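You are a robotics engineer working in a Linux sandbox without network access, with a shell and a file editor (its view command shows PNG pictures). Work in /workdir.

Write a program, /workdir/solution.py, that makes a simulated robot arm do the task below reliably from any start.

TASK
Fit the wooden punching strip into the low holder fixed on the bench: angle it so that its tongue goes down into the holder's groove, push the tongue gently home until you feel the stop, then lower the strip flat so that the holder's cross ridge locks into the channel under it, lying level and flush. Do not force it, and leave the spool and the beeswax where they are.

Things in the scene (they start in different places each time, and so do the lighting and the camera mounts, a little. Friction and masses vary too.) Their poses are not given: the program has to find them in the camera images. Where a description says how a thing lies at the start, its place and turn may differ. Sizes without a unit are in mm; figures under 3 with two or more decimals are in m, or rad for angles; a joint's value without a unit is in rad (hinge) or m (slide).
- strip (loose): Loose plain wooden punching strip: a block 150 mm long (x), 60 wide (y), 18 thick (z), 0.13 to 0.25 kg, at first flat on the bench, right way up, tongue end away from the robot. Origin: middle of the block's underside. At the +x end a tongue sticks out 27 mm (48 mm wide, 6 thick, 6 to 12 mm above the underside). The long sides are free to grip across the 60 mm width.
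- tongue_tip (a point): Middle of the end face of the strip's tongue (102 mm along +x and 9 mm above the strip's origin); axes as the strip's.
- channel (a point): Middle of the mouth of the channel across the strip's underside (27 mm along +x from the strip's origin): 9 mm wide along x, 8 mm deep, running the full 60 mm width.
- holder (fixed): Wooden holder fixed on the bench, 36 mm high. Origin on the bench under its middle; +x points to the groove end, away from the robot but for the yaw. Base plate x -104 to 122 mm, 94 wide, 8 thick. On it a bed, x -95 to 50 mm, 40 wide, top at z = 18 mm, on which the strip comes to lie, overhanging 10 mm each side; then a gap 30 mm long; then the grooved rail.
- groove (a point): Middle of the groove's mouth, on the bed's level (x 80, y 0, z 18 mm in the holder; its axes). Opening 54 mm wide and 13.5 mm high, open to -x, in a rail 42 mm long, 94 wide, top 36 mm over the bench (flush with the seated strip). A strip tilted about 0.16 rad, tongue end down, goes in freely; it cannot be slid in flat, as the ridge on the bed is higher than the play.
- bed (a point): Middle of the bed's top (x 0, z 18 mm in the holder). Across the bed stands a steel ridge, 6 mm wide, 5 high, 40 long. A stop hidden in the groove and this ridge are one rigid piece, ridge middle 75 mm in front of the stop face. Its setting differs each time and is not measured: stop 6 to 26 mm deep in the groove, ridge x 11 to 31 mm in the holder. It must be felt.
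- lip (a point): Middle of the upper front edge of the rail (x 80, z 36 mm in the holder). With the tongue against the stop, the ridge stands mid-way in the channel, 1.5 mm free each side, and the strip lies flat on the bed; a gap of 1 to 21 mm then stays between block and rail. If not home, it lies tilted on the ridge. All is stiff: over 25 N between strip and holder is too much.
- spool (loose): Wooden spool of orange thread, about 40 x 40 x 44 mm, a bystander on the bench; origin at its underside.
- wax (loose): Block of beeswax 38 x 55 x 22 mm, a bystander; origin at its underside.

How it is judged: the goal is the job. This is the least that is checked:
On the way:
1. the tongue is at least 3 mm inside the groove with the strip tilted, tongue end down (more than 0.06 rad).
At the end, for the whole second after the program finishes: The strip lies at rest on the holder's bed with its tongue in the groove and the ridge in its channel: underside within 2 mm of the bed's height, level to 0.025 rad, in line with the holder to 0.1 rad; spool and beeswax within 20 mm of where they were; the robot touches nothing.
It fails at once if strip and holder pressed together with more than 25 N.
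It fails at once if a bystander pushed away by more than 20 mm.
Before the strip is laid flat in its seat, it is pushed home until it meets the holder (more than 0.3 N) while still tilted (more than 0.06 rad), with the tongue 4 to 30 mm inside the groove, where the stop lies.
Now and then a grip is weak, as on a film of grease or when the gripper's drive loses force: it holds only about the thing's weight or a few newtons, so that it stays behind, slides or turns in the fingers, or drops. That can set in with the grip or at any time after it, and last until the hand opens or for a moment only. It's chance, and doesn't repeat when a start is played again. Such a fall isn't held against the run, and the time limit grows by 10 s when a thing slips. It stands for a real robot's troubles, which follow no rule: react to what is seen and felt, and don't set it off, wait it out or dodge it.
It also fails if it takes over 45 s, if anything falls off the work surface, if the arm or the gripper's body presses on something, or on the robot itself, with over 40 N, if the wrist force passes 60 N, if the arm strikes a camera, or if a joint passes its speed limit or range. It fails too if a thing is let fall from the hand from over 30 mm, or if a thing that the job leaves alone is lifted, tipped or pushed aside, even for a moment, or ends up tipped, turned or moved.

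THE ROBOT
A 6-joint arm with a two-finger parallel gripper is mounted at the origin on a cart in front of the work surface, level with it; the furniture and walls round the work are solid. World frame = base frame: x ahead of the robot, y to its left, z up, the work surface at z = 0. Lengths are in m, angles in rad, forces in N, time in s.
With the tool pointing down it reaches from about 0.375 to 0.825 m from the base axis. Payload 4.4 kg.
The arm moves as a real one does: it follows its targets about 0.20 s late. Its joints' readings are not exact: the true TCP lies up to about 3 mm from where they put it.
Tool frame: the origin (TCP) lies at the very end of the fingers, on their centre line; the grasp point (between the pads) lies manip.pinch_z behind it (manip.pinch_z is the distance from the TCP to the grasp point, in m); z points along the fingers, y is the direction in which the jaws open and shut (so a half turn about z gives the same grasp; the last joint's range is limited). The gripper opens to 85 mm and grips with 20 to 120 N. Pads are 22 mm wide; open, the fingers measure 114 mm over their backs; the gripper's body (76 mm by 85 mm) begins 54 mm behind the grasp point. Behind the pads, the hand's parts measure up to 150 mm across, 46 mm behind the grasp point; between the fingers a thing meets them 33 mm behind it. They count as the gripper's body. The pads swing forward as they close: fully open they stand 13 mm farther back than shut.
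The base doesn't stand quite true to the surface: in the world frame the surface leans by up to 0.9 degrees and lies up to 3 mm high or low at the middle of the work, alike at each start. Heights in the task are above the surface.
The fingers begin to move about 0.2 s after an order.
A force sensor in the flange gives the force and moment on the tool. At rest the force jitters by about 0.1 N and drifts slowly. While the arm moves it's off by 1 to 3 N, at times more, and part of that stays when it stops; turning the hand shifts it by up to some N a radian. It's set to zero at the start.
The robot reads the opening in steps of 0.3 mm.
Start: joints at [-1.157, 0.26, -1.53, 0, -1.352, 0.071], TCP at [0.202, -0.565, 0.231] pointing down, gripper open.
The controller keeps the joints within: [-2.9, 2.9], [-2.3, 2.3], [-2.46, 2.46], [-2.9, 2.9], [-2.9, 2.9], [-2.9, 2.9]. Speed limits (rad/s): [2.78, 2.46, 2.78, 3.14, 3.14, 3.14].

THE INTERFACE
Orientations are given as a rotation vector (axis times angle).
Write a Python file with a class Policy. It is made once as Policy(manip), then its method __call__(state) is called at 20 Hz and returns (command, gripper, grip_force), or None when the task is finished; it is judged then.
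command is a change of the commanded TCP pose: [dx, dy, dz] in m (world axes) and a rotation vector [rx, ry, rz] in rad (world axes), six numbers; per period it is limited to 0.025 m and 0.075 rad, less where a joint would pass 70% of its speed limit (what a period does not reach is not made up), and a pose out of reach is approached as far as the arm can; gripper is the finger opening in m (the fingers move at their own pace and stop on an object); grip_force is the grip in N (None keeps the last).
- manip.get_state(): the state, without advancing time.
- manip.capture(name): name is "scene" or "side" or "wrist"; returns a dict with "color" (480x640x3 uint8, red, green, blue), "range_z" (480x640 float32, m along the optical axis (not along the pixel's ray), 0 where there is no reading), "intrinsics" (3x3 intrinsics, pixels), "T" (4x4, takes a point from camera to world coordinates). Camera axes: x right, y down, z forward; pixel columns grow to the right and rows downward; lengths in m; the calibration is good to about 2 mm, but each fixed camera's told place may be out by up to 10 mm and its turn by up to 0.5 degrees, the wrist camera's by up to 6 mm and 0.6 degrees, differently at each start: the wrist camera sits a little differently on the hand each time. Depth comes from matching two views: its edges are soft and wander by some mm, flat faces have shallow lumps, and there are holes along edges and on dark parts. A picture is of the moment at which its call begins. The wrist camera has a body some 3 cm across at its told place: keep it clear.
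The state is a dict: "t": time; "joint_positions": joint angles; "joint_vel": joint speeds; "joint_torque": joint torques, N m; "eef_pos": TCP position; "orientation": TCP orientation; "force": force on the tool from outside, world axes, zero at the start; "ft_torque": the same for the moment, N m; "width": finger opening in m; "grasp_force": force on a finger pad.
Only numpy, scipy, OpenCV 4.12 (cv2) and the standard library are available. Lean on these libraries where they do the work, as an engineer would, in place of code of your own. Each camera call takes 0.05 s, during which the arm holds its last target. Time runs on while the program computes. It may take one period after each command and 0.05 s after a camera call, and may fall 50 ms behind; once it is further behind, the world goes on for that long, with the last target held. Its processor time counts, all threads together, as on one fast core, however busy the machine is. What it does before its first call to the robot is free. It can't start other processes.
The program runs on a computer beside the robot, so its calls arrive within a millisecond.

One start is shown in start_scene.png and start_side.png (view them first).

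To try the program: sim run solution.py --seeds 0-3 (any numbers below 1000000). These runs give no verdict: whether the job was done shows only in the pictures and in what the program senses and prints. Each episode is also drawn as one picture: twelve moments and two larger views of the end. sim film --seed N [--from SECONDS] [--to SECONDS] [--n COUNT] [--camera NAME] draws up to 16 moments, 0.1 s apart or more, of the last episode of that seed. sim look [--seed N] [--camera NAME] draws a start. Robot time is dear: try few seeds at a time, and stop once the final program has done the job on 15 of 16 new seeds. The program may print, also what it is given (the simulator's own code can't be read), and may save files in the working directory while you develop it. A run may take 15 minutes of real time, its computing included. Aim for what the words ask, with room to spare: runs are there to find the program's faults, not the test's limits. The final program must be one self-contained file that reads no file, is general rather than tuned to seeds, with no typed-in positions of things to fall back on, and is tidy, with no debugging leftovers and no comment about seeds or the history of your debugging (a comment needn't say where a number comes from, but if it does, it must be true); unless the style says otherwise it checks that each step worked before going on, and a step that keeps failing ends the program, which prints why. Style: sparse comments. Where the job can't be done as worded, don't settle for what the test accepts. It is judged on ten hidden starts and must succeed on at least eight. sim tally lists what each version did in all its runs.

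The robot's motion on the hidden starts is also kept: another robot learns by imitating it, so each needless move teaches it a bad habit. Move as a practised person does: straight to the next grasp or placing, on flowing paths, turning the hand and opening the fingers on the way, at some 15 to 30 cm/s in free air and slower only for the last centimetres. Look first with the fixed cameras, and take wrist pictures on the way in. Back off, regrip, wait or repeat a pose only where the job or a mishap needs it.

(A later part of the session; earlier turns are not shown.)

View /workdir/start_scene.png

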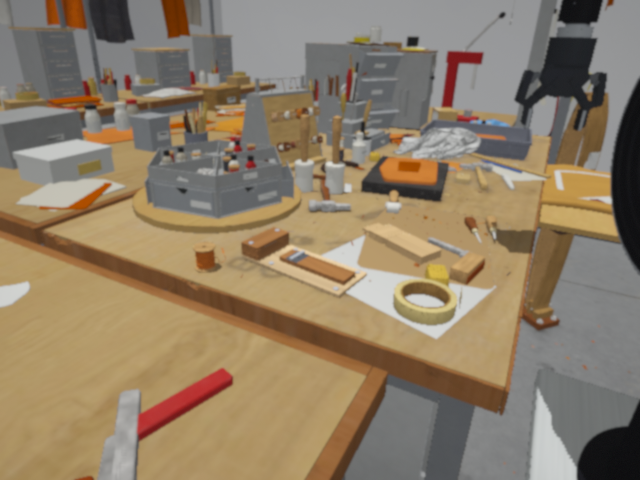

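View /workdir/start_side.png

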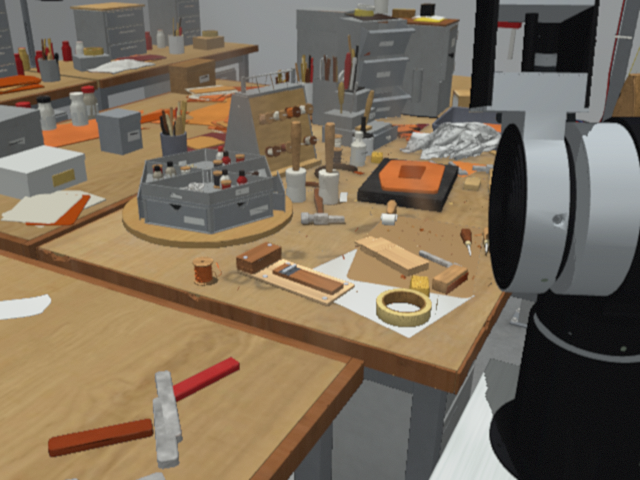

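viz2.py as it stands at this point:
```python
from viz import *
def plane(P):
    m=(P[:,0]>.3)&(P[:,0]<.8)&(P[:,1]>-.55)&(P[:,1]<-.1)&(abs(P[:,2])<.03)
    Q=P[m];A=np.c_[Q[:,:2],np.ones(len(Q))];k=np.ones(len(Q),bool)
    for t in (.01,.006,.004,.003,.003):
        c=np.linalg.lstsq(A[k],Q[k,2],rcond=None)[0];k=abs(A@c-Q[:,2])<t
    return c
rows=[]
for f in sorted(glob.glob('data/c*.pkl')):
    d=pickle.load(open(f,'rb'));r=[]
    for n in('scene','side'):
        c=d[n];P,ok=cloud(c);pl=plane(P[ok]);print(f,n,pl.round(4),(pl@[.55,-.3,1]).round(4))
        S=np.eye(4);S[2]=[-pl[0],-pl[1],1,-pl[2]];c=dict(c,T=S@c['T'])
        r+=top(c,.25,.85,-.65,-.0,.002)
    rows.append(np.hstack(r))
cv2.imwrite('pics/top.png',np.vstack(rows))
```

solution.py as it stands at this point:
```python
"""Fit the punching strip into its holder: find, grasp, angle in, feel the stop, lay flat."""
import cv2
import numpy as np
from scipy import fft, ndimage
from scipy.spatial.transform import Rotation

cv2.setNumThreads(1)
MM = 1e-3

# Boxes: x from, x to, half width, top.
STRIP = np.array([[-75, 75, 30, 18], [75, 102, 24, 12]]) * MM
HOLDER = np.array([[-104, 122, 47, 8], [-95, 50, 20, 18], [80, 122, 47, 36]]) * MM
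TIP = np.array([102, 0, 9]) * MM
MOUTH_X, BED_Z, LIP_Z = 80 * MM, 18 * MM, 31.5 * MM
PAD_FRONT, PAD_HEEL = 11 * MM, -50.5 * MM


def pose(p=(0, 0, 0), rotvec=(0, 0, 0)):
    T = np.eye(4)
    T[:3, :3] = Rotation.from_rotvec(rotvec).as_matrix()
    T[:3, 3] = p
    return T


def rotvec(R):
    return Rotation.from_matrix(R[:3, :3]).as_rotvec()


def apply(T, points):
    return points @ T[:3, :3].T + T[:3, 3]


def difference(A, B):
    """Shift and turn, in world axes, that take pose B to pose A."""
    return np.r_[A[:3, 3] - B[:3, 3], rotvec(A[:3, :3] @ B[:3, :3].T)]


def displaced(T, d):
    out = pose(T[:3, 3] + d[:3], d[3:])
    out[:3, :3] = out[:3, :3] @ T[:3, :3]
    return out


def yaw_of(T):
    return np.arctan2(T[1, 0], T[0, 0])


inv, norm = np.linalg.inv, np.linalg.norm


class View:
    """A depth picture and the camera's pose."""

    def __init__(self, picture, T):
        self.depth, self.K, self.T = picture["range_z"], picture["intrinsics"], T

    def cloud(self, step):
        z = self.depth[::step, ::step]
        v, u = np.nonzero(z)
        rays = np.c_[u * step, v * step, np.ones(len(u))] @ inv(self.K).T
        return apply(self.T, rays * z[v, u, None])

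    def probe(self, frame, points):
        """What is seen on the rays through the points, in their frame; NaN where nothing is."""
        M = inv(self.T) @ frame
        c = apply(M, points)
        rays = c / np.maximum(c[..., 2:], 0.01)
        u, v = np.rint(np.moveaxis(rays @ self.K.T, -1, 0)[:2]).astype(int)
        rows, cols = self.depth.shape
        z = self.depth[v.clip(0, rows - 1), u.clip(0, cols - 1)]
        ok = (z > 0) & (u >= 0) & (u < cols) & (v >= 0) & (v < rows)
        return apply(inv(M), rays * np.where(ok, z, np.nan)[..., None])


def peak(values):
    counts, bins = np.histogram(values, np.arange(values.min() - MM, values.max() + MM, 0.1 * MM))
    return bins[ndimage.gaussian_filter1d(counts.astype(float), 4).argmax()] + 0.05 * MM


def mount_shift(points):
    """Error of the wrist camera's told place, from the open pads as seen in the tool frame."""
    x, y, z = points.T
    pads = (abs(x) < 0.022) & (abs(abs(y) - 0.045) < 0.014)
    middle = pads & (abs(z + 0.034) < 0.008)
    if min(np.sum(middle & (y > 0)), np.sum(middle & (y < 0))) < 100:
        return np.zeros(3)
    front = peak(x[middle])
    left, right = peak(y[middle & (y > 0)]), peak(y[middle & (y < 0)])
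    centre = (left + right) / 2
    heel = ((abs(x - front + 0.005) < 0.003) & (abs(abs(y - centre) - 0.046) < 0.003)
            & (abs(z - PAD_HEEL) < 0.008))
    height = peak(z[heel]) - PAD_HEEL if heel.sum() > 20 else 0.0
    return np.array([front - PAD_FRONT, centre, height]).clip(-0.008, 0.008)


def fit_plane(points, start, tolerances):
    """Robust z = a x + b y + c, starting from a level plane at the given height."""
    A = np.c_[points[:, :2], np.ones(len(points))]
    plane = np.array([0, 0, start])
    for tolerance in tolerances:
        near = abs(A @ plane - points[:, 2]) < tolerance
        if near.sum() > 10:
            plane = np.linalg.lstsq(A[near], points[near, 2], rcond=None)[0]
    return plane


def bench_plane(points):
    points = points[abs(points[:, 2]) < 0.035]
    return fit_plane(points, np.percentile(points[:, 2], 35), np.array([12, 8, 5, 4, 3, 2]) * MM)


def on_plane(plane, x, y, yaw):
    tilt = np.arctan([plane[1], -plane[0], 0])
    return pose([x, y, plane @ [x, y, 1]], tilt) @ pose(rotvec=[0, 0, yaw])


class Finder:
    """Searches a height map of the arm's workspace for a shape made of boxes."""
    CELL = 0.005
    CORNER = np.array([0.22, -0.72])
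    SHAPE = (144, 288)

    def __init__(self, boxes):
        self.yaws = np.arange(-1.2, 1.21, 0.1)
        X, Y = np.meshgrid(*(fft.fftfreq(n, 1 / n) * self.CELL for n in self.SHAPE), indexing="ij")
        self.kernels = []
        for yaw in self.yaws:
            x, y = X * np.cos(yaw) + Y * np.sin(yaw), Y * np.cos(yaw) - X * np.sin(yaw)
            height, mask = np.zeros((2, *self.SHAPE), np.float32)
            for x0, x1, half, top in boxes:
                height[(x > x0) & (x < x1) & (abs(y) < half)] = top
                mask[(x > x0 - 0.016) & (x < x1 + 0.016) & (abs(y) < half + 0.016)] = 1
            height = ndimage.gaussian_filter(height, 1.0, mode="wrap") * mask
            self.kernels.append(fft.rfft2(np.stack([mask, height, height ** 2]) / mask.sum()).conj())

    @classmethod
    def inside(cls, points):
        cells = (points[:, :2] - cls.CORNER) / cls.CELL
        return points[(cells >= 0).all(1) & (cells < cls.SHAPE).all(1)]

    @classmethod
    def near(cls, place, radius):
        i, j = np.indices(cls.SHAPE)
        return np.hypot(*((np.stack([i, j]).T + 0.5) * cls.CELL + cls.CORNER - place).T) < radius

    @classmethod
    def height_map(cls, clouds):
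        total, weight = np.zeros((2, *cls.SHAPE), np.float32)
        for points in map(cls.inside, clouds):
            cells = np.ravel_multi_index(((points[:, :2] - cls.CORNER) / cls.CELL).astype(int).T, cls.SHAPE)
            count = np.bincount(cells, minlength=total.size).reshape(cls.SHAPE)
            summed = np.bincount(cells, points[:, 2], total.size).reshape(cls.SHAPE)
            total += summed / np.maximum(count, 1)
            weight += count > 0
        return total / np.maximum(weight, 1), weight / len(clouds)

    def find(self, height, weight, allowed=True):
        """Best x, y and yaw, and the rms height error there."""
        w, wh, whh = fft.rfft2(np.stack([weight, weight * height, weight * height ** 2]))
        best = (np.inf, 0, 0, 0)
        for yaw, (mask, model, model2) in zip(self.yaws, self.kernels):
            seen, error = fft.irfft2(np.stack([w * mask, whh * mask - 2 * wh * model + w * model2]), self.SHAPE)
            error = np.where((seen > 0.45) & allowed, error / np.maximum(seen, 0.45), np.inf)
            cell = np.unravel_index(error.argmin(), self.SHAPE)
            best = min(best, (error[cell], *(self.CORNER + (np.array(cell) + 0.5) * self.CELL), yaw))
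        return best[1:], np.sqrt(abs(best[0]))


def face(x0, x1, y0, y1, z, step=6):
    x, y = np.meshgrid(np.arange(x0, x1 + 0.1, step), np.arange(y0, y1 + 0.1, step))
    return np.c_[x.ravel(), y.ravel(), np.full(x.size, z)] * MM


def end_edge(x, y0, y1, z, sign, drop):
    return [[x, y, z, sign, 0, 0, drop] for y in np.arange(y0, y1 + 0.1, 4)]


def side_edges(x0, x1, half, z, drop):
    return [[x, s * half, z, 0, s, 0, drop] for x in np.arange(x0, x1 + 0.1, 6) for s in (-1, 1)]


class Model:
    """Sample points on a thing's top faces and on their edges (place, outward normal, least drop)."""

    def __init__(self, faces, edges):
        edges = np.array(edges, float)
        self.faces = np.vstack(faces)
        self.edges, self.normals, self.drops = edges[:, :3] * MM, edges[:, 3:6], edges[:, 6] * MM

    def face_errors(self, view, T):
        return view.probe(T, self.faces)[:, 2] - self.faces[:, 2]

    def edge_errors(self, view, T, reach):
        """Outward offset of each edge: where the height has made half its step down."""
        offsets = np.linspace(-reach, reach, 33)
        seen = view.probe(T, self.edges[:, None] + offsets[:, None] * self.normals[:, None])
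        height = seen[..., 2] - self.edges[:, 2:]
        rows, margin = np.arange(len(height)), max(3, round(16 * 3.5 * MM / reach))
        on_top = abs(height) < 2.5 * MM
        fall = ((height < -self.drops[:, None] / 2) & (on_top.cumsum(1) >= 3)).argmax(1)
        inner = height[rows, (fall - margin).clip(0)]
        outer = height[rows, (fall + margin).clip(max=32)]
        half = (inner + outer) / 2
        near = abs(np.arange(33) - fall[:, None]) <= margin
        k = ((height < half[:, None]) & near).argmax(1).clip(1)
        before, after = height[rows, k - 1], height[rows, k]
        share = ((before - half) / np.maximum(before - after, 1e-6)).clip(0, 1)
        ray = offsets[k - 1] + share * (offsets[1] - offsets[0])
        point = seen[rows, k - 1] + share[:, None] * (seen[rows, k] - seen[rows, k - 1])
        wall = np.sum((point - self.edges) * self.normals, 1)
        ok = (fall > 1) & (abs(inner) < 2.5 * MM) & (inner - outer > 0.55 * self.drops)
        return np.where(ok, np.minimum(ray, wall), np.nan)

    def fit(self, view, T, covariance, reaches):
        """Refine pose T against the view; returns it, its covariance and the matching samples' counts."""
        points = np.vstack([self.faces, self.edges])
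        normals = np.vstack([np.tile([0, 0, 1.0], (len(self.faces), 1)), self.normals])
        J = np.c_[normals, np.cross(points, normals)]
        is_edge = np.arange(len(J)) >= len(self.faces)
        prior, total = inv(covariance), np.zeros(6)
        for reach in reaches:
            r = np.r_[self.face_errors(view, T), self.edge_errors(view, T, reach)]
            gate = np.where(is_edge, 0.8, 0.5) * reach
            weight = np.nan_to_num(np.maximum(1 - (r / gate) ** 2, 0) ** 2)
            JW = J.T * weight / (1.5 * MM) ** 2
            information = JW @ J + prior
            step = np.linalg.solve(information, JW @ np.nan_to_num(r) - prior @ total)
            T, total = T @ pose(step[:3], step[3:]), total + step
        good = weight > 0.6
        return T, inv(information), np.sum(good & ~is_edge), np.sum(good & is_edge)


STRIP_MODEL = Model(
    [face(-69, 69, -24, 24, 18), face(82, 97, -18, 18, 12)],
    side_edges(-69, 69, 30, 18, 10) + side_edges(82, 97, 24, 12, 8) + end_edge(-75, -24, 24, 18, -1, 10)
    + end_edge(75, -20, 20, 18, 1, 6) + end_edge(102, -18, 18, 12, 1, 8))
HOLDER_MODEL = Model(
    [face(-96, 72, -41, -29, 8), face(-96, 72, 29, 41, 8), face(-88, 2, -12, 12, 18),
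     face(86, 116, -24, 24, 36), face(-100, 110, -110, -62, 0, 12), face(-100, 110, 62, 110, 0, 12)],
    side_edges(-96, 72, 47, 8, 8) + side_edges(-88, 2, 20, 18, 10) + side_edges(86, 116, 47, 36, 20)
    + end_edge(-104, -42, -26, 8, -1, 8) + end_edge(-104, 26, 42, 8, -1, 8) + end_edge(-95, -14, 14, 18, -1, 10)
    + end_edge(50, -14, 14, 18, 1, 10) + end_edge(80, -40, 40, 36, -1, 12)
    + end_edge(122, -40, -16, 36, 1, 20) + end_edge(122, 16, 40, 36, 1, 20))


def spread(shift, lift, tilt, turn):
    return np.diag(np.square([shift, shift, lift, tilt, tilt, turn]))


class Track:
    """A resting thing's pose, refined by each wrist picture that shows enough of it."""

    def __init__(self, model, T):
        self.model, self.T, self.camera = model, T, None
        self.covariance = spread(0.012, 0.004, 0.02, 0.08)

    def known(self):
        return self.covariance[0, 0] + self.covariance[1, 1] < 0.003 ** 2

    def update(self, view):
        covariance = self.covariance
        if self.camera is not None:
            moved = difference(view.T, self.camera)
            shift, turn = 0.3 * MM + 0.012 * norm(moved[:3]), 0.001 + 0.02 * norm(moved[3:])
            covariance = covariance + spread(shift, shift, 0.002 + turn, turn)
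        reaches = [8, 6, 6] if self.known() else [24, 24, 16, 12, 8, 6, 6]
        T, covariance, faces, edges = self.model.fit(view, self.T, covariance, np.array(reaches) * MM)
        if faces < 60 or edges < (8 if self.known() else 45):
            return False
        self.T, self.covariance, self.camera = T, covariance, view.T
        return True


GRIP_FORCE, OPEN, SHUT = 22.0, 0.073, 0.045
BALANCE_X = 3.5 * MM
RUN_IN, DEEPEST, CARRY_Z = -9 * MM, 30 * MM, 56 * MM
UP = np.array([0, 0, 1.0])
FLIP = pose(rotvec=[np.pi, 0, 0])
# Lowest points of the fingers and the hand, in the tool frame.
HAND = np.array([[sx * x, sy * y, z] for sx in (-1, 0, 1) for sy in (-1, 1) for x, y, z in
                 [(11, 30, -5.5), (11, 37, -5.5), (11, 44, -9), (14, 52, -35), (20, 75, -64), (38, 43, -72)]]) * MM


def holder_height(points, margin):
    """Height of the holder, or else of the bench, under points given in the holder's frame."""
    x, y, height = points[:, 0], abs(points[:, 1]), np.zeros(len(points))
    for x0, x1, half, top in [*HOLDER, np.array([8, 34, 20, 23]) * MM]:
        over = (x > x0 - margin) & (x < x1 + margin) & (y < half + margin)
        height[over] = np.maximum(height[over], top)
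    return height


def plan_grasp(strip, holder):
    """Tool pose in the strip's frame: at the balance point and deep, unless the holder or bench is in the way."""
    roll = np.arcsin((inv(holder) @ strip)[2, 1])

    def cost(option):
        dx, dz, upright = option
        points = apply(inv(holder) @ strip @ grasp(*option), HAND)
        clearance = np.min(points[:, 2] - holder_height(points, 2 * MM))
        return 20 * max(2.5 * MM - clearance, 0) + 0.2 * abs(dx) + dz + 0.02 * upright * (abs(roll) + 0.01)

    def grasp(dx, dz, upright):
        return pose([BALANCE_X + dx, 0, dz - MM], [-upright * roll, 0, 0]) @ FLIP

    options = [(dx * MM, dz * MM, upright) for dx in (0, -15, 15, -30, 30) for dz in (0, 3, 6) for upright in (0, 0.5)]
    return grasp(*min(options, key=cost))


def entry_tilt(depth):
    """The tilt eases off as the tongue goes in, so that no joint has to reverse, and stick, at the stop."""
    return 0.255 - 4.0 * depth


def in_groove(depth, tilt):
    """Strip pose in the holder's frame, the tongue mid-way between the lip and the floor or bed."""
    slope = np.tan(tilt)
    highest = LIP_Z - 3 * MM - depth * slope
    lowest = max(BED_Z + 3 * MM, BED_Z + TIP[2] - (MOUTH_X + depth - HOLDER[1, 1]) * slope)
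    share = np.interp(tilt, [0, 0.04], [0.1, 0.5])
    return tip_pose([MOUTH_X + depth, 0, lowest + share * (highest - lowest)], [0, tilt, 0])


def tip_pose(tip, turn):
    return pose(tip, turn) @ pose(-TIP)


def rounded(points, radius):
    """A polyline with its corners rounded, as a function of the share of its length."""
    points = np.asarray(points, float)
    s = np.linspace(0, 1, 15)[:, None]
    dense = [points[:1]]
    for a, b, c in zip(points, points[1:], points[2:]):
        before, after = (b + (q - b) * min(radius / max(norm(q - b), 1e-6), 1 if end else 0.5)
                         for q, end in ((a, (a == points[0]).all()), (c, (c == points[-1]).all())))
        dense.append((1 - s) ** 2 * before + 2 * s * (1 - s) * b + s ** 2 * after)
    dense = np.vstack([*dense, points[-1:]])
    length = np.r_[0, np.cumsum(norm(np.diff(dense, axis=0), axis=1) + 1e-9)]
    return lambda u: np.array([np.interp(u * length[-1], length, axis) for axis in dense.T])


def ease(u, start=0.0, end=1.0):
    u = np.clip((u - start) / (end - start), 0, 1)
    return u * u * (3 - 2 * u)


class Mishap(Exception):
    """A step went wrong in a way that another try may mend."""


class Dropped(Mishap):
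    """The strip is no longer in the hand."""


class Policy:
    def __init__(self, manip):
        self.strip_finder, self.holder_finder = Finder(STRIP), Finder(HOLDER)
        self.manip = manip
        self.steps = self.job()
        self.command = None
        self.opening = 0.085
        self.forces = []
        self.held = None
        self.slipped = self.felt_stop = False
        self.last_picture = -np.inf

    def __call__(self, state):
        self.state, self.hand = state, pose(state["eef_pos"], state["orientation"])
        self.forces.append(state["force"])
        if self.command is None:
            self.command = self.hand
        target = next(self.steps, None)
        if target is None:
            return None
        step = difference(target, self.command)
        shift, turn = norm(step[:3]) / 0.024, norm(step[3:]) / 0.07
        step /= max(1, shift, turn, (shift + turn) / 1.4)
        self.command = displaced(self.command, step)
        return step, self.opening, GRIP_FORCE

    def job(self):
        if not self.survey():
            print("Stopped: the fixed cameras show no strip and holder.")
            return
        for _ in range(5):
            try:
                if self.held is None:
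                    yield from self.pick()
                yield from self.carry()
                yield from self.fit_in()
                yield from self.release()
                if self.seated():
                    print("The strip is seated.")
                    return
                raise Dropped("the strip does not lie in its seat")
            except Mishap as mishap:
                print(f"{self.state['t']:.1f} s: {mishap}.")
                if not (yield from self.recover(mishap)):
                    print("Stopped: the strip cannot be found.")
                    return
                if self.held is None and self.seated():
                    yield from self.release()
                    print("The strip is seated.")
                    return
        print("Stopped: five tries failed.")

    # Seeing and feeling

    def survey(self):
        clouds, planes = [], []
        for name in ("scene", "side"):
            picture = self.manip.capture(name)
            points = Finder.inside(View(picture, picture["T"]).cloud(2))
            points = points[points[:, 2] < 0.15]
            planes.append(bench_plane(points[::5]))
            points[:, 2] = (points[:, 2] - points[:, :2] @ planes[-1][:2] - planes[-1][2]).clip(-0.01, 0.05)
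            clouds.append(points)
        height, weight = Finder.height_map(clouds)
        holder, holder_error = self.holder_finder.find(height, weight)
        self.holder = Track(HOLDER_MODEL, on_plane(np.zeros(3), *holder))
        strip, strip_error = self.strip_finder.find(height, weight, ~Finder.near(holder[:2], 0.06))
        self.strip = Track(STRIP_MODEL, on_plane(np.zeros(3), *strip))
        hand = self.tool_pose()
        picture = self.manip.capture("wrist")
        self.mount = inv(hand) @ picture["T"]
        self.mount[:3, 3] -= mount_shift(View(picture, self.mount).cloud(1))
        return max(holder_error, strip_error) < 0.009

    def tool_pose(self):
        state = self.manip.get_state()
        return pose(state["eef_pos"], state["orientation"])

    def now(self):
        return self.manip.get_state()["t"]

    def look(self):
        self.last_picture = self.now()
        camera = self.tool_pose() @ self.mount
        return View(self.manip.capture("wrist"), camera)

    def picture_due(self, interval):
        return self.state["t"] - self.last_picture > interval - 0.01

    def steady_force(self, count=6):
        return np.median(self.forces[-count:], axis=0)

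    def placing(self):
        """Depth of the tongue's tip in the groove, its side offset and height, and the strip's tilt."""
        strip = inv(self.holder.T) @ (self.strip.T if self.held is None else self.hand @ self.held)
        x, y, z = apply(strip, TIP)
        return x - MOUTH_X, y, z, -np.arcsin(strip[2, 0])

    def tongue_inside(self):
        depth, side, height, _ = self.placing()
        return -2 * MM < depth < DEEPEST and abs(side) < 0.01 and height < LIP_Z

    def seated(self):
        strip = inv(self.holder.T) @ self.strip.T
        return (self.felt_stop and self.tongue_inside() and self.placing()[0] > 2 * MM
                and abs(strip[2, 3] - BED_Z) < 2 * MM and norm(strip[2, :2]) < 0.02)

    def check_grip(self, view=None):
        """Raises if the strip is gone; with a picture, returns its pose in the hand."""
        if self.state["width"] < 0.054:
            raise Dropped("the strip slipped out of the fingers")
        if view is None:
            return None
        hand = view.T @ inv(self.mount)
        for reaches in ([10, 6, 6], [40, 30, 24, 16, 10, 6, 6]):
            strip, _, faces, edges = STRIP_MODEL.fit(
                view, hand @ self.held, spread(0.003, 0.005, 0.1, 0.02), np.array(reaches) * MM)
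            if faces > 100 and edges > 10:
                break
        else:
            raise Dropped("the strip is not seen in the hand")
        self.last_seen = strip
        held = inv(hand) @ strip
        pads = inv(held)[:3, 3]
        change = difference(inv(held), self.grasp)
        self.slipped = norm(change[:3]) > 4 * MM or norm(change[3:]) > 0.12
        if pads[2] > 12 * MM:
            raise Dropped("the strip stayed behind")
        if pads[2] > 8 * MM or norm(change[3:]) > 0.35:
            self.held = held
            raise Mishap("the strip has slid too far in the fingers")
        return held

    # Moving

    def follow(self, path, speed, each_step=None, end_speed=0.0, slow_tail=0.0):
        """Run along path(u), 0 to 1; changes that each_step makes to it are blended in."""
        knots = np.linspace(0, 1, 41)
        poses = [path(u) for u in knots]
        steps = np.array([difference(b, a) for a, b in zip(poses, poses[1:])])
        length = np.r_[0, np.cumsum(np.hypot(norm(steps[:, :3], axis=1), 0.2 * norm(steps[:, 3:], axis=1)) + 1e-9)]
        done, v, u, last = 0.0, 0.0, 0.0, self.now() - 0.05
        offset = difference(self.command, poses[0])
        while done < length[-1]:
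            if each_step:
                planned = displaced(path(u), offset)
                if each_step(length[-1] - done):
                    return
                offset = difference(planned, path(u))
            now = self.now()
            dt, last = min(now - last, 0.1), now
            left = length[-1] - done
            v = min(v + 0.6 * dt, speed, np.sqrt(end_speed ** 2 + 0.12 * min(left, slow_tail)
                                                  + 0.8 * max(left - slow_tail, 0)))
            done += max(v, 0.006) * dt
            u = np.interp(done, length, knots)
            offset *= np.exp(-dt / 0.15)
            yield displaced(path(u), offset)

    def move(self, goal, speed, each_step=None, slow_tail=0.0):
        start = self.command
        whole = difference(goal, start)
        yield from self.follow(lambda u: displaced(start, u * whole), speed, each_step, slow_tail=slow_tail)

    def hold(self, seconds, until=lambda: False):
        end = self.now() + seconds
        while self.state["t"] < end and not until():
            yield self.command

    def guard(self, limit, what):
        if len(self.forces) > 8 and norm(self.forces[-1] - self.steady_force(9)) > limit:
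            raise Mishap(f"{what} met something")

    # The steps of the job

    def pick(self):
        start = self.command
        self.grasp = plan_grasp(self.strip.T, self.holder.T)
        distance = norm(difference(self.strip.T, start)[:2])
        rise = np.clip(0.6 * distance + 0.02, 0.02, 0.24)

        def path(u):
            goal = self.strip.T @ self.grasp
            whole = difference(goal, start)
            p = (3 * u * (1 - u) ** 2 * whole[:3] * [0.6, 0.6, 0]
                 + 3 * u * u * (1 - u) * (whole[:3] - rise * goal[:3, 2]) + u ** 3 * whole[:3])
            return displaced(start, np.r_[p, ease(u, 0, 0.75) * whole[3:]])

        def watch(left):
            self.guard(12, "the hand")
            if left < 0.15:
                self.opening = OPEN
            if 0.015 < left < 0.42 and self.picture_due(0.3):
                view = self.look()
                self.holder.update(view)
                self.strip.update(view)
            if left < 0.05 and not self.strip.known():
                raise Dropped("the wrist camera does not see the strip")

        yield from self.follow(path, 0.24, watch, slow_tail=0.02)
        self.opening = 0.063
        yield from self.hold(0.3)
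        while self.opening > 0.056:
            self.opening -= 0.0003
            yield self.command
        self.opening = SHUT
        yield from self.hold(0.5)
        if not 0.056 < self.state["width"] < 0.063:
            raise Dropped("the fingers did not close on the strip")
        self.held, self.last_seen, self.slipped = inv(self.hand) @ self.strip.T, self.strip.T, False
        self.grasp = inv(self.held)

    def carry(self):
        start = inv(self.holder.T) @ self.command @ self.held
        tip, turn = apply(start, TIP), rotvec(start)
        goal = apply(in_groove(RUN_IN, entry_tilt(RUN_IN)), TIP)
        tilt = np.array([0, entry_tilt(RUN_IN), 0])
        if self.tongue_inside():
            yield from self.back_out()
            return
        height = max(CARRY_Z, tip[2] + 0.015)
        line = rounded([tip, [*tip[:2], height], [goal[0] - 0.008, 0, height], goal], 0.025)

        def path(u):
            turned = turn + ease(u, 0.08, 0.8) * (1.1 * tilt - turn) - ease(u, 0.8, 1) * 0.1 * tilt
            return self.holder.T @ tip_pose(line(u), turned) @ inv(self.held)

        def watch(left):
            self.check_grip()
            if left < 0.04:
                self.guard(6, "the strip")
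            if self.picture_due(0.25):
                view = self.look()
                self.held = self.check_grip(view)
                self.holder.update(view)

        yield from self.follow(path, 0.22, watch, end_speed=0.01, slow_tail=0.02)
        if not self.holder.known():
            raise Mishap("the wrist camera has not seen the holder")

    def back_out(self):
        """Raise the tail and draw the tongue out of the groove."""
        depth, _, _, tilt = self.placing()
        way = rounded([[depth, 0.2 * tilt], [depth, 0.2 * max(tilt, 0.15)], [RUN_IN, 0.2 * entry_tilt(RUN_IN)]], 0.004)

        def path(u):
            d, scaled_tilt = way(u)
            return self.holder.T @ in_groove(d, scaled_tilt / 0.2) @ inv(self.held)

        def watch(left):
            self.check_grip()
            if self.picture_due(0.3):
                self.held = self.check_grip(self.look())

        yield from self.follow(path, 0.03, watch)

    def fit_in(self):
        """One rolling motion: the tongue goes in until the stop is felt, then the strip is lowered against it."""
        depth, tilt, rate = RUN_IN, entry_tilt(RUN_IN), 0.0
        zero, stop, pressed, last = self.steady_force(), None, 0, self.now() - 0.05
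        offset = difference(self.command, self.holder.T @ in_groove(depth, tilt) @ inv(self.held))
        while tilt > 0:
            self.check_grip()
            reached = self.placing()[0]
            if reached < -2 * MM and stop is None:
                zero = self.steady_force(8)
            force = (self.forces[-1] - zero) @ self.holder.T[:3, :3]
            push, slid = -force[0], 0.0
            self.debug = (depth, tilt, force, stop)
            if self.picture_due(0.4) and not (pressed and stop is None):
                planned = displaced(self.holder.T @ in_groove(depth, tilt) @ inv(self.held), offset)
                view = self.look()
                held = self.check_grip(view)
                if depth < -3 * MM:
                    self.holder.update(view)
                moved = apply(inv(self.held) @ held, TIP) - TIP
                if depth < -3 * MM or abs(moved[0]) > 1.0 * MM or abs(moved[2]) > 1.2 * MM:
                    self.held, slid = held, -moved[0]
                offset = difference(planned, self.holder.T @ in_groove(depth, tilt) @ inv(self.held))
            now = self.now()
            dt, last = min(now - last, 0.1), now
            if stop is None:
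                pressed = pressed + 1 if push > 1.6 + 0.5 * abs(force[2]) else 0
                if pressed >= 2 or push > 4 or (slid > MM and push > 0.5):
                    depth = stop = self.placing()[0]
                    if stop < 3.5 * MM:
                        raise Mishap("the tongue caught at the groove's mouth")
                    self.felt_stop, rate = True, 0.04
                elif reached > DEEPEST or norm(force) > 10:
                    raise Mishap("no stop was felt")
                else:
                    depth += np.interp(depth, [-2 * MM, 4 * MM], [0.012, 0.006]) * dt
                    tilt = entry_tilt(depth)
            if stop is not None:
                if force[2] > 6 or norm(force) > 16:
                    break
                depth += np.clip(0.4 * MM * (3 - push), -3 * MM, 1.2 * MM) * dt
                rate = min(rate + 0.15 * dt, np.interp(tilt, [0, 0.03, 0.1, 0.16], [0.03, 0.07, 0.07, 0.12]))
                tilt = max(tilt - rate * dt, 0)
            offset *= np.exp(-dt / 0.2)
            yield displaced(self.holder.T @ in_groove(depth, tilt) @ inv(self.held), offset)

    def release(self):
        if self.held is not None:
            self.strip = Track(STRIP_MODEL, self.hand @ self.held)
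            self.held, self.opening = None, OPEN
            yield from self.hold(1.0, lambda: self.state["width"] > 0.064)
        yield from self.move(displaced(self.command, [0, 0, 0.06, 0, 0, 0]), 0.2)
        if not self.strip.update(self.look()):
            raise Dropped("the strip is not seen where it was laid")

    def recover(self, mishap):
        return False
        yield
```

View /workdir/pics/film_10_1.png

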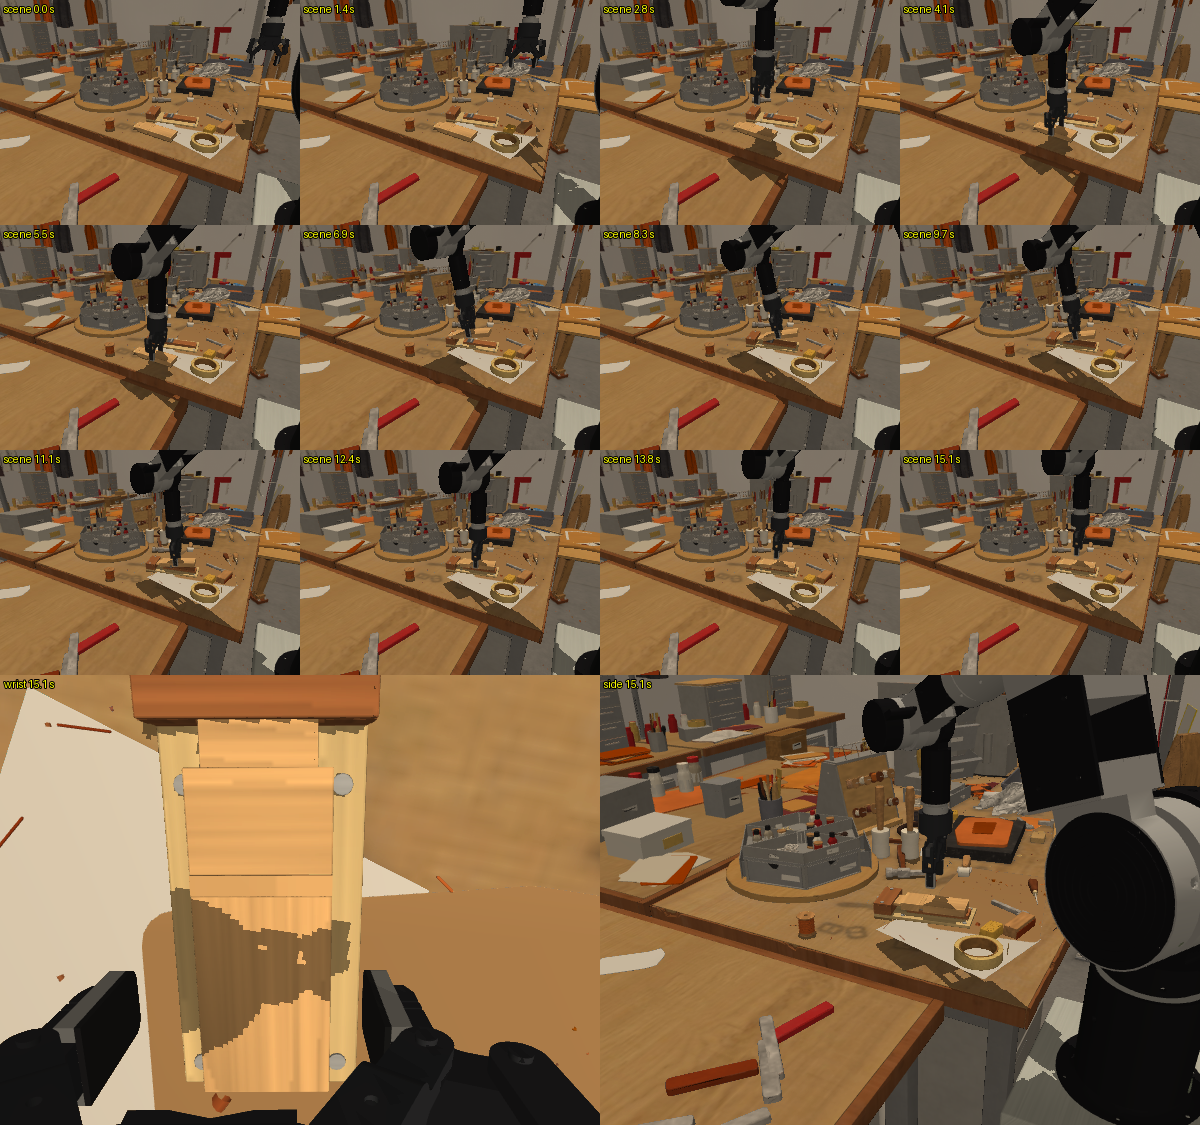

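```bash
cd /workdir; python3 - <<'E'
s=open('p_vision.py').read()
s=s.replace('''        self.depth, self.K, self.T = picture["range_z"], picture["intrinsics"], T
''','''        self.depth, self.K, self.T = picture["range_z"], picture["intrinsics"], T
        self.filled = np.where(self.depth > 0, self.depth, cv2.medianBlur(self.depth, 5))
''').replace("z = self.depth[v.clip","z = self.filled[v.clip")
s=s.replace("(abs(inner) < 2.5 * MM) & (inner - outer","(abs(inner) < 2.5 * MM - 0.08 * outer) & (inner - outer")
s=s[:s.index('class Track')]+'''class Track:
    """A resting thing's pose, refined by each wrist picture that shows enough of it."""

    def __init__(self, model, T, tilt_doubt=0.02):
        self.model, self.T, self.camera, self.known = model, T, None, False
        self.covariance = spread(0.012, 0.2 * tilt_doubt, tilt_doubt, 0.08)

    def update(self, view):
        covariance = self.covariance
        if self.known:
            moved = difference(view.T, self.camera)
            shift, turn = 0.3 * MM + 0.012 * norm(moved[:3]), 0.001 + 0.02 * norm(moved[3:])
            covariance = covariance + spread(shift, shift, 0.002 + turn, turn)
        reaches = [8, 6, 6] if self.known else [24, 24, 16, 12, 8, 6, 6]
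        T, covariance, faces, edges = self.model.fit(view, self.T, covariance, np.array(reaches) * MM)
        if self.known:
            enough = faces > 60 and edges > 8
        else:
            enough = faces > 110 and edges > 35 and covariance[0, 0] < MM ** 2
        if enough:
            self.T, self.covariance, self.camera, self.known = T, covariance, view.T, True
        return enough
'''
open('p_vision.py','w').write(s)

s=open('p_control.py').read()
a=s.index('    def job(self)');b=s.index('    # Seeing and feeling')
s=s[:a]+'''    def job(self):
        if not self.survey():
            print("Stopped: the fixed cameras show no strip and holder.")
            return
        for attempt in range(5):
            try:
                if self.held is None:
                    yield from self.pick()
                    yield from self.back_out() if self.tongue_inside() else self.carry(CARRY_Z)
                else:
                    yield from self.back_out() if self.tongue_inside() else self.carry(2 * CARRY_Z)
                yield from self.fit_in()
            except Dropped as mishap:
                print(f"Try {attempt + 1}: {mishap}.")
            except Mishap as mishap:
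                print(f"Try {attempt + 1}: {mishap}.")
                yield self.hand
                if self.held is not None:
                    if not self.slipped:
                        continue
                    yield from self.set_down()
            yield from self.let_go()
            if not (yield from self.find_strip()):
                print("Stopped: the strip cannot be found.")
                return
            if self.seated():
                print("The strip is seated.")
                return
            print(f"Try {attempt + 1} left the strip out of its seat.")
        print("Stopped: five tries failed.")

'''+s[b:]
s=s.replace("self.strip = Track(STRIP_MODEL, on_plane(np.zeros(3), *strip))\n","self.strip = Track(STRIP_MODEL, on_plane(np.zeros(3), *strip))\n        self.last_seen = self.strip.T\n")
s=s.replace('''    def tool_pose(self):''','''    def search(self, view):
        """A rough pose of the strip, which may lie tilted, from all that is neither bench nor holder."""
        points = view.cloud(3)
        local = apply(inv(self.holder.T), points)
        low = local[:, 2] < 0.065
        points, local = points[low], local[low]
        raised = local[:, 2] > holder_height(local, 3 * MM) + 4 * MM
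        height = np.where(raised, local[:, 2].clip(0, STRIP[0, 3]), 0)
        (x, y, yaw), _ = self.strip_finder.find(*Finder.height_map([np.c_[points[:, :2], height]]))
        level = pose([x, y, 0], [0, 0, yaw])
        top = apply(inv(level), points[raised])
        top = top[(abs(top[:, 0]) < 0.06) & (abs(top[:, 1]) < 0.02)]
        if len(top) < 30:
            return level
        plane = fit_plane(top, np.median(top[:, 2]), np.array([30, 10, 5, 3, 2]) * MM)
        return level @ on_plane(plane, 0, 0, 0) @ pose([0, 0, -STRIP[0, 3]])

    def tool_pose(self):''')
s=s.replace('''        if self.state["width"] < 0.054:''','''        if self.hand[2, 3] > self.pick_height + 0.2 * MM:
            self.opening = SHUT
        if self.state["width"] < 0.054:''')
s=s.replace("self.strip.known()","self.strip.known")
s=s.replace("0.6 * distance + 0.02, 0.02, 0.24","0.6 * distance + 0.04, 0.04, 0.24")
a=s.index('        self.opening = 0.063');b=s.index('    def back_out')
s=s[:a]+'''        # The pads swing down as they squeeze, so the grip stays light until the hand is rising.
        for self.opening in (0.0595, 0.059, 0.0583, 0.057):
            yield from self.hold(0.4, lambda: self.state["grasp_force"] > 4 and self.state["width"] < 0.062)
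            if self.state["grasp_force"] > 4:
                break
        else:
            raise Dropped("the fingers found no hold on the strip")
        if self.state["width"] > 0.063:
            raise Dropped("the fingers did not close on the strip")
        self.held, self.last_seen, self.slipped = inv(self.hand) @ self.strip.T, self.strip.T, False
        self.grasp, self.pick_height = inv(self.held), self.hand[2, 3]

    def arch(self, goal, height):
        """Path that takes the held strip up, over and down to a pose in the holder's frame."""
        start = inv(self.holder.T) @ self.command @ self.held
        tip, end = apply(start, TIP), apply(goal, TIP)
        turn, end_turn = rotvec(start), rotvec(goal)
        line = rounded([tip, [*tip[:2], height], [end[0] - 0.008, end[1], height], end], 0.025)
        lead = np.array([0, 0.1 * end_turn[1], 0])

        def path(u):
            turned = turn + ease(u, 0.08, 0.8) * (end_turn + lead - turn) - ease(u, 0.8, 1) * lead
            return self.holder.T @ tip_pose(line(u), turned) @ inv(self.held)

        return path

    def carry(self, height):
        def watch(left):
            self.check_grip()
            if self.picture_due(0.25):
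                view = self.look()
                self.held = self.check_grip(view)
                self.holder.update(view)
            if left < 0.03:
                self.guard(6, "the strip")
                if not self.holder.known:
                    raise Mishap("the wrist camera has not seen the holder")

        path = self.arch(in_groove(RUN_IN, entry_tilt(RUN_IN)), max(height, self.placing()[2] + 0.015))
        yield from self.follow(path, 0.22, watch, end_speed=0.01, slow_tail=0.02)

'''+s[b:]
s=s.replace("            self.debug = (depth, tilt, force, stop)\n","            self.debug = (depth, tilt, force, stop) #DBG\n")
s=s.replace(" or (slid > MM and push > 0.5):"," or (slid > MM and reached > -2 * MM):")
s=s.replace('''                if force[2] > 6 or norm(force) > 16:
                    break
''','''                if force[2] > 5 or norm(force) > 16:
                    yield self.hand
                    return
''')
s=s.replace("self.held, slid = held, -moved[0]\n","self.held, slid = held, -moved[0]\n                    depth -= slid\n")
s=s[:s.index('    def release(self)')]+'''    def set_down(self):
        """Lay the strip on the holder or where it was taken from, whichever is nearer, to grip it anew."""
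        depth, _, height, tilt = self.placing()
        if self.tongue_inside():
            yield from self.move(self.holder.T @ in_groove(depth, min(tilt, 0.14)) @ inv(self.held), 0.04)
            return
        here = inv(self.holder.T) @ self.hand @ self.held
        rests = [pose([-0.036, 0, BED_Z + 3 * MM], [0, -0.045, 0]), inv(self.holder.T) @ self.strip.T]
        if apply(rests[1], TIP)[0] > MOUTH_X - 5 * MM and abs(rests[1][1, 3]) < 0.03:
            rests.pop()
        rest = min(rests, key=lambda T: norm(difference(T, here)[:2]))
        if norm(difference(rest, here)[:2]) > 0.02:
            height = max(height, CARRY_Z)
        path = self.arch(displaced(rest, [0, 0, 1.5 * MM, 0, 0, 0]), max(height, apply(rest, TIP)[2] + 4 * MM))
        zero = self.steady_force()
        yield from self.follow(path, 0.12, lambda left: self.state["width"] < 0.054
                               or self.forces[-1][2] - zero[2] > 6, slow_tail=0.01)
        yield from self.hold(0.2)
        self.last_seen = self.hand @ self.held

    def let_go(self):
        self.held, self.opening = None, OPEN
        yield from self.hold(1.0, lambda: self.state["width"] > 0.066)
        rise = self.holder.T[2, 3] + 0.08 - self.command[2, 3]
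        if rise > 0.01:
            yield from self.move(displaced(self.command, [0, 0, rise, 0, 0, 0]), 0.2)

    def find_strip(self):
        """Look for the strip from where the hand is, then from higher up over its last known place."""
        guesses = [self.last_seen, self.strip.T]
        for height in (None, 0.14, 0.24):
            if height:
                above = pose([*self.last_seen[:2, 3], height], [0, 0, yaw_of(self.last_seen)]) @ FLIP
                yield from self.move(above, 0.24)
                yield from self.hold(0.15)
            view = self.look()
            self.holder.update(view)
            for guess in (*guesses, None):
                track = Track(STRIP_MODEL, self.search(view) if guess is None else guess, 0.1)
                if track.update(view):
                    self.strip, self.last_seen = track, track.T
                    return True
        return False
'''
s=s.replace('''            yield displaced(self.holder.T @ in_groove(depth, tilt) @ inv(self.held), offset)
''','''            self.last_seen = self.hand @ self.held
            yield displaced(self.holder.T @ in_groove(depth, tilt) @ inv(self.held), offset)
''')
s=s.replace("UP = np.array([0, 0, 1.0])\n","")
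open('p_control.py','w').write(s)
E
cat > mk.sh <<'E'
cd /workdir; cat p_vision.py p_control.py | grep -v '#DBG' > solution.py; cat p_vision.py p_control.py p_debug.py > dev.py
E
sh mk.sh
cat > t2.py <<'E'
from solution import *
import pickle,glob,sys
np.set_printoptions(precision=1,suppress=True,linewidth=200)
FH,FS=Finder(HOLDER),Finder(STRIP)
for f in sorted(glob.glob('data/c*.pkl')):
    d=pickle.load(open(f,'rb'));cl=[]
    for n in('scene','side'):
        P=Finder.inside(View(d[n],d[n]['T']).cloud(2));P=P[P[:,2]<.15];pl=bench_plane(P[::5]);P[:,2]=np.clip(P[:,2]-P[:,:2]@pl[:2]-pl[2],-.01,.05);cl.append(P)
    h,w=Finder.height_map(cl);a=FH.find(h,w);nh=Finder.near(a[0][:2],.06);b=FS.find(h,w,~nh)
    a2=FH.find(h,w,~nh);b2=FS.find(h,w,~nh&~Finder.near(b[0][:2],.06))
    print(*[(np.r_[x[0],x[1]]*1e3) for x in(a,a2,b,b2)])
log,pics=pickle.load(open('data/r_502_352.pkl','rb'))
t,p,cam=pics[-1];v=View(p,cam);H=log[-1]['H']
T,c,f,e=STRIP_MODEL.fit(v,log[-1]['S'],spread(.012,.02,.1,.08),np.array([24,24,16,12,8,6,6])*MM);print(f,e,len(STRIP_MODEL.faces),len(STRIP_MODEL.edges),difference(inv(H)@T,np.eye(4))*1e3)
H2,c,f,e=HOLDER_MODEL.fit(v,H,spread(.003,.003,.02,.02),np.array([8,6,6])*MM);print(f,e,difference(inv(H)@H2,np.eye(4))*1e3,difference(inv(H2)@T,np.eye(4))*1e3)
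E
python3 t2.py
```

```text
[ 482.5 -347.5  100.     5.2] [ 547.5  287.5 1200.     8. ] [ 537.5 -212.5    0.     3.3] [547.5 277.5 600.    6.6]
[ 502.5 -352.5  200.     4.2] [617.5 312.5 600.    8.1] [ 517.5 -217.5 -100.     3.3] [537.5 267.5 700.    6.5]
[ 462.5 -202.5  100.     6. ] [ 507.5 -327.5  500.     7.9] [ 487.5 -352.5  300.     3.8] [ 402.5 -212.5  400.     6.5]
[ 467.5 -407.5    0.     4.7] [602.5 322.5 900.    8.1] [ 562.5 -167.5 -100.     3.1] [  317.5  -272.5 -1000.      6.5]
[ 472.5 -412.5 -100.     4.5] [627.5 317.5 700.    8.2] [ 507.5 -237.5 -600.     4. ] [542.5 267.5 700.    6.1]
[ 547.5 -237.5 -200.     4. ] [  512.5  -287.5 -1200.      8.1] [ 512.5 -387.5  200.     3.9] [  472.5   282.5 -1000.      6.8]
225 60 237 88 [-13.5  -0.8  18.2  -4.3  -2.    4.2]
219 62 [-0.3 -0.8  0.4 -2.3 -0.5  3.1] [-13.3   0.1  17.8  -2.1  -1.5   1.1]
```

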